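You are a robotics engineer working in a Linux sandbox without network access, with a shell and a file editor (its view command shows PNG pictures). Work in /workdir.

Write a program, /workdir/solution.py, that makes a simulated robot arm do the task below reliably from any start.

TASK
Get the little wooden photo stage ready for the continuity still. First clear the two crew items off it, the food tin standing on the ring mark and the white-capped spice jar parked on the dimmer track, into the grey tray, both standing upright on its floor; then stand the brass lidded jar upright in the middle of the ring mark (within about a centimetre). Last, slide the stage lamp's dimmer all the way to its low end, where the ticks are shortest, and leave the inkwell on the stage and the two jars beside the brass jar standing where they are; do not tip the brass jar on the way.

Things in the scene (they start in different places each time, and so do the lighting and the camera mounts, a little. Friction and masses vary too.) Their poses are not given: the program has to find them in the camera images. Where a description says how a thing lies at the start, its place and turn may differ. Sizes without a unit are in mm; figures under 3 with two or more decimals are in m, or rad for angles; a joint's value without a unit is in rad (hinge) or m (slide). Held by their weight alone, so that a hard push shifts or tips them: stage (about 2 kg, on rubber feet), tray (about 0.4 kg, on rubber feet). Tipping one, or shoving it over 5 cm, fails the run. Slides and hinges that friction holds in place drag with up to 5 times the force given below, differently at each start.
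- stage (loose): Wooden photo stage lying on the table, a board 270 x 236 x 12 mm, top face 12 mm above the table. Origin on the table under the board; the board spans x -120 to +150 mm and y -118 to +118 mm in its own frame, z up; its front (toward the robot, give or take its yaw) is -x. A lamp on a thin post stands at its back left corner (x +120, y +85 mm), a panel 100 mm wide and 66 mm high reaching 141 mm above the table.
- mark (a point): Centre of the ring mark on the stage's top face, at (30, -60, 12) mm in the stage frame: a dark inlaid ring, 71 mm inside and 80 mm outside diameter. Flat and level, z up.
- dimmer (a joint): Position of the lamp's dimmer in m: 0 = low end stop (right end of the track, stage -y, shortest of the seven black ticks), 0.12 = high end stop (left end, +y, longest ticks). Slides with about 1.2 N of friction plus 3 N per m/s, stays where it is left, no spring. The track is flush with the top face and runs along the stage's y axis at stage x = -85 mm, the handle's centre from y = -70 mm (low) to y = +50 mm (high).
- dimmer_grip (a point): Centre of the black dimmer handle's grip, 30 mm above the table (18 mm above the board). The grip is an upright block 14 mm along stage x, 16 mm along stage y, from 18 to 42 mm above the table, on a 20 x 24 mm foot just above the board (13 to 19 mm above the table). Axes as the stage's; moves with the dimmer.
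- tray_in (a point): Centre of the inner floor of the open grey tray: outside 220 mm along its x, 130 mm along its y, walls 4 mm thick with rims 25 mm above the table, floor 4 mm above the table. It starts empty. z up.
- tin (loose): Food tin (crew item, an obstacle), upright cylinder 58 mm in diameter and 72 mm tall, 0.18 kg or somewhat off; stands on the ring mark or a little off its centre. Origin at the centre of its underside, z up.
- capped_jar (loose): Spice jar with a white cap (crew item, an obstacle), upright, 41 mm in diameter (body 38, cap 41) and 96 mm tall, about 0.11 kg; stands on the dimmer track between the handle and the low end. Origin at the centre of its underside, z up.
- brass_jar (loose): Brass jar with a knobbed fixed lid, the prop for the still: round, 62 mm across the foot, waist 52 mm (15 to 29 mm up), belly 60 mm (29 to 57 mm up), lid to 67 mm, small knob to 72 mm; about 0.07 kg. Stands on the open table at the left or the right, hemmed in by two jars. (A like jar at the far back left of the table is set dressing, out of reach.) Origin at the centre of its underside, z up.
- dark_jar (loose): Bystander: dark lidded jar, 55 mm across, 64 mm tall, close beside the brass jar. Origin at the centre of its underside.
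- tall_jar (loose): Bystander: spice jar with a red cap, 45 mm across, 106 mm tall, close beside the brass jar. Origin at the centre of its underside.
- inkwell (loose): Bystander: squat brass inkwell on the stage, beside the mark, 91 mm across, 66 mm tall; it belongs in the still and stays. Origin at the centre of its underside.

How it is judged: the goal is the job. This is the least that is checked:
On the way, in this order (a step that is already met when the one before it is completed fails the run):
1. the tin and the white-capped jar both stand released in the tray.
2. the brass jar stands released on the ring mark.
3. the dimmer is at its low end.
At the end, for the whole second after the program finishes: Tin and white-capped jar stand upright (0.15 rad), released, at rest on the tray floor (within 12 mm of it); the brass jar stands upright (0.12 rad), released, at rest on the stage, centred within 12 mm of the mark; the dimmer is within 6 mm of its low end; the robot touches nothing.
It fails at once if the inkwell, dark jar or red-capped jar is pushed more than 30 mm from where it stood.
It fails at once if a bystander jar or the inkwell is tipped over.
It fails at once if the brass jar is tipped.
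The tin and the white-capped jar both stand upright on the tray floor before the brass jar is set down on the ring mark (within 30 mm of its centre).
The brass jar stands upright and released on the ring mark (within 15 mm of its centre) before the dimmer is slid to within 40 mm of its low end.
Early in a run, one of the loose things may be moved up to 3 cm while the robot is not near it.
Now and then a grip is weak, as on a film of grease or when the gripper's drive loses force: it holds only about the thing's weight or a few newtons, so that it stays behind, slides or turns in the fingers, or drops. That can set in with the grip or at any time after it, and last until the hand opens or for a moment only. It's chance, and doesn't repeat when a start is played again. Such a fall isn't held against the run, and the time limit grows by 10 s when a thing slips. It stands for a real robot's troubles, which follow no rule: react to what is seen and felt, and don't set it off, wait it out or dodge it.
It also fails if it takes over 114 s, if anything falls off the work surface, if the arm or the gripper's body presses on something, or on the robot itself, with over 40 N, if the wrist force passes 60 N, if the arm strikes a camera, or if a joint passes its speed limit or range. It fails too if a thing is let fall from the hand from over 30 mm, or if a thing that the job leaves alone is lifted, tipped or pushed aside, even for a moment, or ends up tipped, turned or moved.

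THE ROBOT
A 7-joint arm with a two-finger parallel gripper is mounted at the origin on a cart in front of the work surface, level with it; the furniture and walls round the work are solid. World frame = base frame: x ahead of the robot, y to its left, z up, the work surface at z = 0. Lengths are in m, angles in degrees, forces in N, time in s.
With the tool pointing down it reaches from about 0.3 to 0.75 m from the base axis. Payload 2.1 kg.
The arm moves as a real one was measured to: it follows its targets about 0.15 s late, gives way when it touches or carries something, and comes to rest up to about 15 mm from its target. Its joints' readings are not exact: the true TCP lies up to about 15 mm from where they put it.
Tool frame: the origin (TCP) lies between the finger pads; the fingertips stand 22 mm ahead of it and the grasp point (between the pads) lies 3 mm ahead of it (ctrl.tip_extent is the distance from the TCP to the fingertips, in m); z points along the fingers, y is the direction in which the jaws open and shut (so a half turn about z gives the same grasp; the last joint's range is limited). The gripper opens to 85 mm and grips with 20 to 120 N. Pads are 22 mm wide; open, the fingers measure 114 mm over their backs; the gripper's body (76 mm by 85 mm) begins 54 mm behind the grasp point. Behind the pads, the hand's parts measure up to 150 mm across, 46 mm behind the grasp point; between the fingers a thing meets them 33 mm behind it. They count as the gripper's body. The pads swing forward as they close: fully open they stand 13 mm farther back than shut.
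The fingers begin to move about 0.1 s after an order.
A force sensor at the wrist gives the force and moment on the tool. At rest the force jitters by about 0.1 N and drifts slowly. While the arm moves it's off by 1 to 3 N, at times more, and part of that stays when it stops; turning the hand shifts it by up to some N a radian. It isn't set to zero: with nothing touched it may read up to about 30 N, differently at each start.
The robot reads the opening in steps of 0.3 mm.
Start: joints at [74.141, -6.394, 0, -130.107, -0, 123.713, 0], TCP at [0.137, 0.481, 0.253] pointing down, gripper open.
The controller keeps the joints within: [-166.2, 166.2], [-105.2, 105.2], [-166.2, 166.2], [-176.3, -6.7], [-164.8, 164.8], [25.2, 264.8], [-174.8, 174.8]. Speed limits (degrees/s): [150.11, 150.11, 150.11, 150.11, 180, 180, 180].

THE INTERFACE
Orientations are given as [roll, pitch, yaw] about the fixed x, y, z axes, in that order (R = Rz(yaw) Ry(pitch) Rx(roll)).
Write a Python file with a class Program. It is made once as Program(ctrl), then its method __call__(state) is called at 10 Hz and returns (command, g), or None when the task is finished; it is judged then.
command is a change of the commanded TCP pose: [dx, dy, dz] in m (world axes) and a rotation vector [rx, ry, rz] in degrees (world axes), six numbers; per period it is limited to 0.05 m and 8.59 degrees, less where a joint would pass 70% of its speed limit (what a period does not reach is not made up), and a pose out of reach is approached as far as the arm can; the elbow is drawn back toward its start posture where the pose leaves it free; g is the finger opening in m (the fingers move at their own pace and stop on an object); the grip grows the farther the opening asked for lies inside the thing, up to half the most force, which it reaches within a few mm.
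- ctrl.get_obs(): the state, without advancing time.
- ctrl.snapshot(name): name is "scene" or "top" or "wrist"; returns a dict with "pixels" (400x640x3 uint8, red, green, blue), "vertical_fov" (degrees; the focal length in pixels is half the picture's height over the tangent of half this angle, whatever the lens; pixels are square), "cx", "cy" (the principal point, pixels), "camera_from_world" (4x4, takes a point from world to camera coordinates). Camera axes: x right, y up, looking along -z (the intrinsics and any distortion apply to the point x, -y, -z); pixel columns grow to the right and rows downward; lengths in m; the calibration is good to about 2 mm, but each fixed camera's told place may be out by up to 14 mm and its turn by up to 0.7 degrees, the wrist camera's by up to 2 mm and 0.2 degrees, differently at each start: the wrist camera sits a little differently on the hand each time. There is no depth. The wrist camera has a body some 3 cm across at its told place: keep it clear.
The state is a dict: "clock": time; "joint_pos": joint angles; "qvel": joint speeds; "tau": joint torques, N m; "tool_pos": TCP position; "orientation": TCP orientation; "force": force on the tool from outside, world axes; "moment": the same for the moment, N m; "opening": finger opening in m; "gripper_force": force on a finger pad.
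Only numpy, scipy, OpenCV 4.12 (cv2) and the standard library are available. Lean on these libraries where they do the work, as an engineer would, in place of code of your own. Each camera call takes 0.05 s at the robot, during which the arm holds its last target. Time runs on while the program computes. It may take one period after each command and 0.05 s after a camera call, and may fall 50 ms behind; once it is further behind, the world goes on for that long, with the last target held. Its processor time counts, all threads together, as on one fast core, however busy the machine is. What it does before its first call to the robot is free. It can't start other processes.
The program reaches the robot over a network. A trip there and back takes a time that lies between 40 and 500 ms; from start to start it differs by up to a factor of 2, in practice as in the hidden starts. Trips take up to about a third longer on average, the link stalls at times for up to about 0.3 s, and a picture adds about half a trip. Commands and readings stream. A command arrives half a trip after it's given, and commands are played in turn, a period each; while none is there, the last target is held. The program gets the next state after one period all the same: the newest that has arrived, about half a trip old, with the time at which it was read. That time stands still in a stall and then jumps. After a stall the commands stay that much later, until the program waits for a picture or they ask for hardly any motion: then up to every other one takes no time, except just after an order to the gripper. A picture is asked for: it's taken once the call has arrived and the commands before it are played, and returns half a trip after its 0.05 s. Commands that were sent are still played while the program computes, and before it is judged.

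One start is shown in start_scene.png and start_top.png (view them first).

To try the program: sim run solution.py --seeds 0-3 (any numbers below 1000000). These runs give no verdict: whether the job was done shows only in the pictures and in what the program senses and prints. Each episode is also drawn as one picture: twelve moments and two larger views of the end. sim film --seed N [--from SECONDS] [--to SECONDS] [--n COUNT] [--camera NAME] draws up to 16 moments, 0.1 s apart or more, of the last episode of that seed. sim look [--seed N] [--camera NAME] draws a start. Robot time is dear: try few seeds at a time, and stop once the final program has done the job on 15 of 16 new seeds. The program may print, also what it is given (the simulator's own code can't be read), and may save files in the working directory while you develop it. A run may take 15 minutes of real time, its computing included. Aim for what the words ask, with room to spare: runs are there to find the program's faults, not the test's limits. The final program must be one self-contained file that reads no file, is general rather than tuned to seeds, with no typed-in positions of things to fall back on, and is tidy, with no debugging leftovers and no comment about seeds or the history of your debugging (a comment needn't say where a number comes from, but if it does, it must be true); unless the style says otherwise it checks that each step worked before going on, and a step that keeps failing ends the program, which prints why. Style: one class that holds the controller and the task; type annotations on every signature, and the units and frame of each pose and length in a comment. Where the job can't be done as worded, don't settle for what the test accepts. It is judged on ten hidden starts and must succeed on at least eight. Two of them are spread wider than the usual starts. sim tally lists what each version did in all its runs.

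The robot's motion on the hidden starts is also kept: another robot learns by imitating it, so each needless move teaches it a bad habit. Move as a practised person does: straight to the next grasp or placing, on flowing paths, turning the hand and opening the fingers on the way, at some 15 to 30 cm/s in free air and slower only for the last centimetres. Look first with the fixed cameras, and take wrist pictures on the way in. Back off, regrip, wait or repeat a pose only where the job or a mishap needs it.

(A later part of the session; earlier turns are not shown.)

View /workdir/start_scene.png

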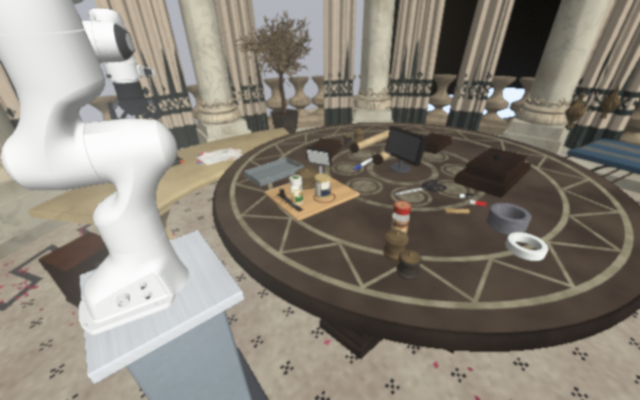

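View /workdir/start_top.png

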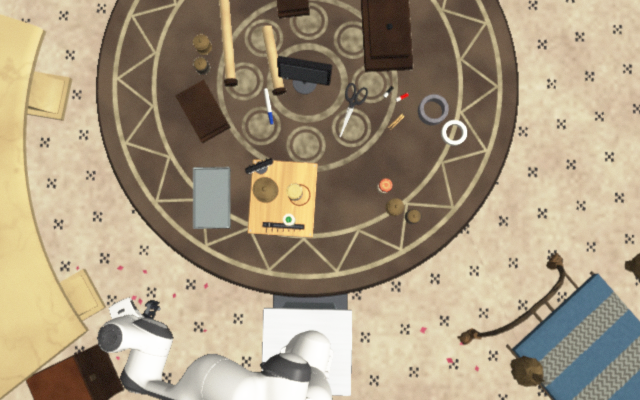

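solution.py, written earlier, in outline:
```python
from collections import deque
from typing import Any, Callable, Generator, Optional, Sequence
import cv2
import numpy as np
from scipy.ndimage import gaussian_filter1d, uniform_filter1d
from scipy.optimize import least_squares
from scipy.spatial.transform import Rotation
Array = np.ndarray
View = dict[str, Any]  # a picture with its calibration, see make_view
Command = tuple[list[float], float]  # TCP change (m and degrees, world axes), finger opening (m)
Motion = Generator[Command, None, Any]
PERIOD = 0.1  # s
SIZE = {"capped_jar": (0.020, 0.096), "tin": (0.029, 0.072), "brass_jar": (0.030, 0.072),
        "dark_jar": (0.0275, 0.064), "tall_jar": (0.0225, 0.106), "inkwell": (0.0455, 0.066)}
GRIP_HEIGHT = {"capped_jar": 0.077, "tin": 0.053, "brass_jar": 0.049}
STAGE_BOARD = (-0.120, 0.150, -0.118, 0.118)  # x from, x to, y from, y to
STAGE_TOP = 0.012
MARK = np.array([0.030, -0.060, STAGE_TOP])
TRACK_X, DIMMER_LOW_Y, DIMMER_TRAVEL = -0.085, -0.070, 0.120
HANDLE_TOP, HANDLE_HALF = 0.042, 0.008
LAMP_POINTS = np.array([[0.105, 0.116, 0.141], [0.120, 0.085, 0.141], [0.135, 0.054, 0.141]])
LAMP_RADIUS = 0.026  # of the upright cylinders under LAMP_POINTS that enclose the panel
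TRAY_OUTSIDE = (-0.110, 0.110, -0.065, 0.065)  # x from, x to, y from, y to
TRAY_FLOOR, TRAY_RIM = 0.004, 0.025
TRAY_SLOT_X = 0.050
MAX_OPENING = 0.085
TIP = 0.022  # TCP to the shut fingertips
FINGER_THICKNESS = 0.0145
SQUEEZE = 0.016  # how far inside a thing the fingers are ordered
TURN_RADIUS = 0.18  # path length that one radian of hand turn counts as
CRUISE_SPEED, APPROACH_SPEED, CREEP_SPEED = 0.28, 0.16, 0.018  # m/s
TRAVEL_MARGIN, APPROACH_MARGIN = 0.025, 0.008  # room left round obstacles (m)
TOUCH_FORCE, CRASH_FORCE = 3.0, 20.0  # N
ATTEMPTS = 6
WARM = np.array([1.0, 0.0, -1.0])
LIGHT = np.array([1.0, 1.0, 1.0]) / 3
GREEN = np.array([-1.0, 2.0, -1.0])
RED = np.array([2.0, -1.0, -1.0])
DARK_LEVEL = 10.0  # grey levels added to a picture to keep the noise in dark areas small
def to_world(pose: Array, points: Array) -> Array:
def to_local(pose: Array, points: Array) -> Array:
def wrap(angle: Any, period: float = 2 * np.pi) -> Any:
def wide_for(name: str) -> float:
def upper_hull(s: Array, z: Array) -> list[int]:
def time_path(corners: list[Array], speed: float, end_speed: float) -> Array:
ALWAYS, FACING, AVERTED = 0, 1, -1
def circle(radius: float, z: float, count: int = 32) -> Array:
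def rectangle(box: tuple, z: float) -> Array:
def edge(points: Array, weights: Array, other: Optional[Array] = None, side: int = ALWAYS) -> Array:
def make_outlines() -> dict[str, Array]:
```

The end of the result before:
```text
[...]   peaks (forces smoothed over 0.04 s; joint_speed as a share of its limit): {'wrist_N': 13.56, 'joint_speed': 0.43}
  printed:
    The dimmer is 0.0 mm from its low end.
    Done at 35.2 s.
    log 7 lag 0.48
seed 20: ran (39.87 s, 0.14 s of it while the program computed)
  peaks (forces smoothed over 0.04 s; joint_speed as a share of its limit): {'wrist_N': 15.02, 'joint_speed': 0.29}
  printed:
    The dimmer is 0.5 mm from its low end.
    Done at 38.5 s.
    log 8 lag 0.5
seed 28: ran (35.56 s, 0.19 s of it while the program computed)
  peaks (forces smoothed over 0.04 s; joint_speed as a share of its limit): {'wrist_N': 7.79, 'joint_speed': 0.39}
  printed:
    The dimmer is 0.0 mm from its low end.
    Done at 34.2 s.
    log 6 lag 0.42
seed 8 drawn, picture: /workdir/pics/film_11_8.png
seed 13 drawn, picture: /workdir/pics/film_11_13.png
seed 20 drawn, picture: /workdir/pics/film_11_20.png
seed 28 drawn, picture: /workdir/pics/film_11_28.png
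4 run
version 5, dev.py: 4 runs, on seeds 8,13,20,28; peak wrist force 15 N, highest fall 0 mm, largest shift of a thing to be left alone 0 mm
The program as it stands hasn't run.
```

```bash
cd /workdir; cat > summ.py <<'E'
import pickle,sys,numpy as np
import solution as S
np.set_printoptions(precision=1,suppress=True,linewidth=220)
for r in sys.argv[1:]:
    L=pickle.load(open(f'data/run{r}.pkl','rb'));print('== run',r)
    out=[];last=None;n=0
    for st,tg,tr,g,nm,cpu in L['steps']:
        nm='/'.join(nm.split('/')[1:])
        if nm!=last: out.append([nm,st['clock'],0,tg[2],0]);last=nm
        out[-1][2]+=1;out[-1][3]=max(out[-1][3],tg[2])
    print(' '.join(f"{a.replace('/follow','').replace('look_at_dimmer','look')}:{c}" +(f"(z{d*1e3:.0f})" if 'travel' in a else '') for a,b,c,d,e in out))
    w={};sc=None
    for e in L['ev']:
        if e[0]=='search': sc=e
        elif L['shots'][e[1]][0]=='wrist': w.setdefault(e[2],[]).append(f"{sc[5]:.2f}/{e[5]:.2f}/{np.linalg.norm((e[4]-sc[3])[:2])*1e3:.0f}")
    for k,v in w.items(): print('  ',k,*v)
    st=[e[4] for e in L['ev'] if e[0]=='refine' and e[2]=='stage'];b=[e for e in L['ev'] if e[0]=='refine' and e[2].endswith('close')]
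    if b:
        s=[e[4] for e in L['ev'] if e[0]=='refine' and e[2]=='stage' and e[1]==b[-1][1]][0];print('   mark error',(S.to_local(s,b[-1][4][:3])-S.MARK)*1e3,'stage over push',(st[-1]-st[-2])*[1e3,1e3,1e3,57.3])
E
python3 summ.py 6 7 8 9; python3 show.py 8 32.5 40; python3 show.py 9 >/dev/null
```

View /workdir/pics/film_11_8.png

View /workdir/m.png

```text
== run 6
pick/travel:31(z251) pick:12 pick/hold:7 place/travel:17(z146) place:10 place:7 pick/travel:22(z156) pick:11 pick/hold:5 place/travel:23(z157) place:9 place:6 pick/travel:32(z152) pick:12 pick/hold:5 place/travel:21(z136) place:9 place:8 look/travel:16(z136) push_dimmer:20 push_dimmer:9 push_dimmer:9 :1
   stage 0.84/0.86/32 0.83/0.79/4 0.88/0.79/1 0.83/0.82/2 0.88/0.87/5 0.91/0.98/4
   capped_jar 1.00/0.98/2 1.00/0.98/4 0.97/1.00/3
   tray 1.00/1.00/22 1.00/0.97/2 1.00/1.00/5 0.77/0.88/2
   tin 0.75/0.80/2 0.93/1.00/3
   brass_jar 0.77/1.00/12
   dark_jar 0.83/1.00/2
   tall_jar 1.00/1.00/5
   brass_jar close 0.61/0.86/2
   mark error [ 2.9 -0.6  2.5] stage over push [-3.1  2.6 -2.6 -0.1]
== run 7
pick/travel:28(z251) pick:11 pick/hold:8 place/travel:21(z149) place:10 place:7 pick/travel:24(z160) pick:11 pick/hold:7 place/travel:24(z161) place:9 place:7 pick/travel:27(z157) pick:12 pick/hold:7 place/travel:17(z139) place:9 place/hold:1 place:9 look/travel:17(z134) push_dimmer:19 push_dimmer:7 push_dimmer:9 :1
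   stage 0.70/0.89/29 0.89/0.81/7 0.78/0.93/4 0.73/0.77/1 0.91/0.89/6 0.96/0.98/4
   capped_jar 1.00/1.00/4 0.99/1.00/3 0.99/1.00/2
   tray 0.94/1.00/28 0.86/0.83/1 0.97/0.97/2 0.69/0.88/0
   tin 0.86/0.72/3 1.00/0.95/1
   brass_jar 0.86/1.00/2
   dark_jar 0.95/1.00/3
   tall_jar 0.99/0.97/1
   brass_jar close 0.61/0.94/2
   mark error [2.7 0.3 0.8] stage over push [-4.   1.2 -1.1 -0.2]
== run 8
pick/travel:33(z251) pick:11 pick/hold:10 place/travel:17(z140) place:10 place:3 pick/travel:26(z160) pick:11 pick/hold:6 place/travel:21(z156) place:9 place:3 pick/travel:36(z148) pick:12 pick/hold:12 place/travel:32(z157) place:9 place:11 look/travel:17(z134) push_dimmer:20 push_dimmer:7 push_dimmer:9 :1
   stage 0.78/0.85/12 0.85/0.76/6 0.80/0.96/3 0.74/0.81/1 0.96/0.97/6 1.00/0.96/4
   capped_jar 0.93/0.91/3 0.94/0.96/5 1.00/1.00/3
   tray 1.00/1.00/23 0.93/0.90/1 1.00/1.00/4 0.77/0.92/11
   tin 0.74/0.75/7 0.93/0.78/14
   brass_jar 0.81/0.95/14
   dark_jar 0.67/1.00/1
   tall_jar 0.81/1.00/2
   brass_jar close 0.60/0.83/1
   mark error [2.2 0.2 0.9] stage over push [-4.3  0.1 -1.4 -0.2]
== run 9
pick/travel:26(z251) pick:11 pick/hold:8 place/travel:24(z139) place:9 place:7 pick/travel:26(z159) pick:15 pick/hold:6 place/travel:31(z216) place:9 place:8 pick/travel:34(z147) pick:12 pick/hold:10 place/travel:23(z157) place:9 place:14 look/travel:17(z138) push_dimmer:19 push_dimmer:8 push_dimmer:9 :1
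   stage 0.79/0.92/5 0.89/0.83/4 0.93/0.90/4 0.76/0.83/2 0.95/0.92/5 0.98/0.97/4
   capped_jar 1.00/1.00/3 1.00/0.95/0 0.99/0.96/1
   tin 0.96/0.55/5 0.83/0.57/3 0.89/0.86/7
   tray 0.97/1.00/10 0.90/0.87/1 1.00/1.00/3 0.70/0.68/4
   inkwell 0.61/0.54/5
   brass_jar 0.99/1.00/6
   dark_jar 0.99/1.00/3
   tall_jar 0.88/1.00/3
   brass_jar close 0.59/0.90/3
   mark error [ 1.5 -2.   3.2] stage over push [-3.6 -0.7 -2.1 -0.1]
32.56 [ 603.9 -175.2  123.8] -49 [  7.1  -6.  -63.5] trim [ 3.6 -0.9  0. ] F [ 7.3 -3.   0.8] 85 85.1 0 dim_lamp/look_at_dimmer/travel/follow 
32.64 [ 594.9 -164.6  133.2] -46 [ 16.2 -16.7 -72.6] trim [ 3.6 -0.9  0. ] F [ 7.  -2.9  0.8] 85 85.1 0 dim_lamp/look_at_dimmer/travel/follow 
32.72 [ 581.9 -149.2  134.3] -40 [ 30.  -32.4 -71.9] trim [ 3.6 -0.9  0. ] F [ 6.9 -2.5  0.2] 0 85.1 0 dim_lamp/look_at_dimmer/travel/follow 
32.88 [ 568.4 -133.3  133.7] -34 [ 49.5 -50.1 -57. ] trim [ 3.6 -0.9  0. ] F [ 7.3 -3.  -0.8] 0 85.1 0 dim_lamp/look_at_dimmer/travel/follow 
32.96 [ 555.  -117.3  132.5] -28 [ 66.  -66.3 -40.3] trim [ 3.6 -0.9  0. ] F [ 7.2 -4.1 -0.2] 0 85.1 0 dim_lamp/look_at_dimmer/travel/follow 
33.03 [ 541.5 -101.3  130.8] -22 [ 79.8 -80.3 -22.1] trim [ 3.6 -0.9  0. ] F [ 7.9 -4.   1.7] 0 85.1 0 dim_lamp/look_at_dimmer/travel/follow 
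33.18 [528.  -85.4 128.8] -16 [ 85.6 -82.4   3.9] trim [ 3.6 -0.9  0. ] F [ 8.2 -4.7  4.1] 0 79.3 0 dim_lamp/look_at_dimmer/travel/follow 
33.28 [514.7 -69.6 126.4] -10 [ 84.4 -81.1   7.4] trim [ 3.6 -0.9  0. ] F [ 7.5 -2.1  2.5] 0 65.8 0 dim_lamp/look_at_dimmer/travel/follow 
33.37 [502.7 -55.4 123.7] -5 [ 81.2 -79.7   6.5] trim [ 3.6 -0.9  0. ] F [ 7.  -3.   1.8] 0 53.6 0 dim_lamp/look_at_dimmer/travel/follow 
33.48 [493.4 -44.4 121.3] -1 [ 73.7 -72.1   5.1] trim [ 3.6 -0.9  0. ] F [ 7.3 -2.   0.8] 0 37.0 0 dim_lamp/look_at_dimmer/travel/follow 
33.58 [488.4 -38.5 120. ] 1 [ 63.6 -60.6   4.3] trim [ 3.6 -0.9  0. ] F [ 7.6 -2.7  0.3] 0 19.7 0 dim_lamp/look_at_dimmer/travel/follow 
33.66 [486.7 -36.4 119.5] 2 [ 54.9 -50.9   3.7] trim [ 3.6 -0.9  0. ] F [ 6.1 -3.3  1.5] 0 8.1 0 dim_lamp/look_at_dimmer/travel/follow 
33.78 [486.6 -36.3 119.5] 2 [ 37.4 -31.4   1.4] trim [ 3.6 -0.9  0. ] F [ 8.  -3.7  1.6] 0 0.0 0 dim_lamp/look_at_dimmer/travel/follow 
33.86 [486.9 -36.5 117.6] 2 [ 27.  -20.1   1.6] trim [ 3.6 -0.9  0. ] F [ 8.  -2.5  2.1] 0 0.0 0 dim_lamp/push_dimmer/follow 0.04
34.54 [487.9 -37.1 111.6] 2 [3.2 1.7 5.7] trim [ 3.6 -0.9  0. ] F [ 7.2 -1.8  0.8] 0 0.0 0 dim_lamp/push_dimmer/follow 
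34.63 [489.7 -38.1 100.9] 2 [ 1.4  2.7 16.4] trim [ 3.6 -0.9  0. ] F [ 7.1 -1.8  0.8] 0 0.0 0 dim_lamp/push_dimmer/follow 
34.73 [491.3 -39.   87.4] 2 [-0.2  3.7 29.9] trim [ 3.6 -0.9  0. ] F [ 7.3 -1.8  0.9] 0 0.0 0 dim_lamp/push_dimmer/follow 
34.80 [492.1 -39.6  73.5] 2 [-1.1  4.2 43.7] trim [ 3.6 -0.9  0. ] F [ 7.2 -1.8  0.9] 0 0.0 0 dim_lamp/push_dimmer/follow 
34.95 [492.4 -42.   61.9] 2 [-1.9  6.6 54.3] trim [ 3.6 -0.9  0. ] F [ 7.1 -1.8  1.5] 0 0.0 0 dim_lamp/push_dimmer/follow 
35.05 [492.6 -48.8  54.2] 2 [-3.1 12.9 58.1] trim [ 3.6 -0.9  0. ] F [ 7.  -1.9  1.9] 0 0.0 0 dim_lamp/push_dimmer/follow 
35.09 [493.  -59.8  49.4] 2 [-3.7 23.5 59.8] trim [ 3.6 -0.9  0. ] F [ 6.1 -1.7  2.4] 0 0.0 0 dim_lamp/push_dimmer/follow 
35.25 [493.5 -73.2  46.8] 2 [-3.9 34.9 42.6] trim [ 3.6 -0.9  0. ] F [ 6.6 -3.5  1.8] 0 0.0 0 dim_lamp/push_dimmer/follow 
35.30 [494.  -86.7  44.7] 2 [-4.3 47.9 36.7] trim [ 3.6 -0.9  0. ] F [ 7.1 -1.7  1.6] 0 0.0 0 dim_lamp/push_dimmer/follow 
35.30 [ 494.5 -100.6   44.5] 2 [-4.8 61.8 36.9] trim [ 3.6 -0.9  0. ] F [ 7.1 -1.7  1.6] 0 0.0 0 dim_lamp/push_dimmer/follow 
35.54 [ 495.  -114.6   44.5] 2 [-5.7 66.7  7.7] trim [ 3.6 -0.9  0. ] F [ 6.1 -1.1  0.1] 0 0.0 0 dim_lamp/push_dimmer/follow 
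35.63 [ 495.4 -128.4   44.5] 2 [-5.1 72.5  4.5] trim [ 3.6 -0.9  0. ] F [5.8 0.7 2.7] 0 -0.0 2 dim_lamp/push_dimmer/follow 
35.72 [ 495.9 -140.5   44.5] 2 [-5.2 82.   4.4] trim [ 3.6 -0.9  0. ] F [5.1 1.8 1.9] 0 -0.0 1 dim_lamp/push_dimmer/follow 
35.83 [ 496.2 -150.    44.5] 2 [-5.7 84.9  4.4] trim [ 3.6 -0.9  0. ] F [6.  2.8 2.8] 0 -0.0 2 dim_lamp/push_dimmer/follow 
35.94 [ 496.4 -156.2   44.5] 2 [-5.8 74.4  4.3] trim [ 3.6 -0.9  0. ] F [4.3 2.1 3.4] 0 -0.0 2 dim_lamp/push_dimmer/follow 
36.05 [ 496.5 -159.8   44.5] 2 [-5.7 59.5  4.2] trim [ 3.6 -0.9  0. ] F [4.6 1.  3.4] 0 -0.0 2 dim_lamp/push_dimmer/follow 
36.14 [ 496.6 -161.6   44.5] 2 [-5.4 47.1  4. ] trim [ 3.6 -0.9  0. ] F [4.5 1.3 3.1] 0 -0.0 2 dim_lamp/push_dimmer/follow 
36.24 [ 496.6 -162.1   44.5] 2 [-4.6 34.3  3.6] trim [ 3.6 -0.9  0. ] F [5.5 1.8 2.6] 0 -0.0 2 dim_lamp/push_dimmer/follow 
36.31 [ 496.6 -162.1   44.5] 2 [-4.1 26.4  3.3] trim [ 3.6 -0.9  0. ] F [5.2 1.8 3.4] 0 -0.0 2 dim_lamp/push_dimmer/follow 
36.41 [ 496.7 -163.4   44.5] 2 [-3.2 17.6  2.8] trim [ 3.6 -0.9  0. ] F [4.5 0.6 2.9] 0 -0.0 2 dim_lamp/push_dimmer 
36.54 [ 496.7 -164.7   44.5] 2 [-2.2 10.1  2.1] trim [ 3.6 -0.9  0. ] F [4.5 0.5 2.9] 0 -0.0 1 dim_lamp/push_dimmer 
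36.64 [ 496.8 -166.    44.5] 2 [-1.5  8.4  1.7] trim [ 3.6 -0.9  0. ] F [4.6 0.3 2.7] 0 -0.0 1 dim_lamp/push_dimmer 
36.74 [ 496.8 -167.3   44.5] 2 [-1.1  8.7  1.5] trim [ 3.6 -0.9  0. ] F [4.6 0.9 2.7] 0 -0.0 1 dim_lamp/push_dimmer 
36.83 [ 496.9 -168.6   44.5] 2 [-1.   9.9  1.4] trim [ 3.6 -0.9  0. ] F [4.5 1.2 3.1] 0 -0.0 1 dim_lamp/push_dimmer 
36.93 [ 496.9 -169.9   44.5] 2 [-1.  10.6  1.4] trim [ 3.6 -0.9  0. ] F [4.7 1.4 2.6] 0 -0.0 1 dim_lamp/push_dimmer 
37.04 [ 496.9 -169.9   44.5] 2 [-1.   9.2  1.4] trim [ 3.6 -0.9  0. ] F [4.7 1.2 2.9] 0 -0.0 1 dim_lamp/push_dimmer 
37.13 [ 496.9 -168.6   45.9] 2 [-1.   6.4  0. ] trim [ 3.6 -0.9  0. ] F [4.7 1.2 2.9] 0 -0.0 1 dim_lamp/push_dimmer/follow 
37.24 [ 496.7 -164.4   50.7] 2 [-0.8  0.8 -4.8] trim [ 3.6 -0.9  0. ] F [4.1 2.8 3.5] 0 -0.0 3 dim_lamp/push_dimmer/follow 
37.35 [ 496.5 -159.3   60.5] 2 [ -0.6  -4.3 -14.6] trim [ 3.6 -0.9  0. ] F [3.9 2.5 3.6] 0 -0.0 2 dim_lamp/push_dimmer/follow 
37.44 [ 496.4 -155.4   74.3] 2 [ -0.5  -8.3 -28.4] trim [ 3.6 -0.9  0. ] F [3.9 3.2 3.9] 0 -0.0 2 dim_lamp/push_dimmer/follow 
37.51 [ 496.3 -154.1   90. ] 2 [ -0.4  -9.6 -44.1] trim [ 3.6 -0.9  0. ] F [3.8 3.  3.9] 0 -0.0 2 dim_lamp/push_dimmer/follow 
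37.62 [ 496.3 -153.6  104.9] 2 [ -0.4 -10.1 -59. ] trim [ 3.6 -0.9  0. ] F [3.6 3.  3.5] 0 -0.0 2 dim_lamp/push_dimmer/follow 
37.74 [ 496.3 -153.3  115. ] 2 [  0.  -10.2 -68.8] trim [ 3.6 -0.9  0. ] F [ 4.7  0.5 -0.5] 0 -0.0 1 dim_lamp/push_dimmer/follow 
37.84 [ 496.3 -153.1  119.9] 2 [  4.1 -10.2 -70. ] trim [ 3.6 -0.9  0. ] F [ 6.9 -1.8 -1.1] 0 -0.0 0 dim_lamp/push_dimmer/follow 
37.93 [ 496.3 -153.1  120.5] 2 [  9.1  -9.2 -60.9] trim [ 3.6 -0.9  0. ] F [ 6.7 -1.1 -0. ] 0 0.0 0 dim_lamp/push_dimmer/follow 
38.04 [ 496.3 -153.1  120.5] 2 [ 12.1  -7.2 -43.3] trim [ 3.6 -0.9  0. ] F [ 6.8 -1.3  1.1] 0 0.0 0  0.03
```

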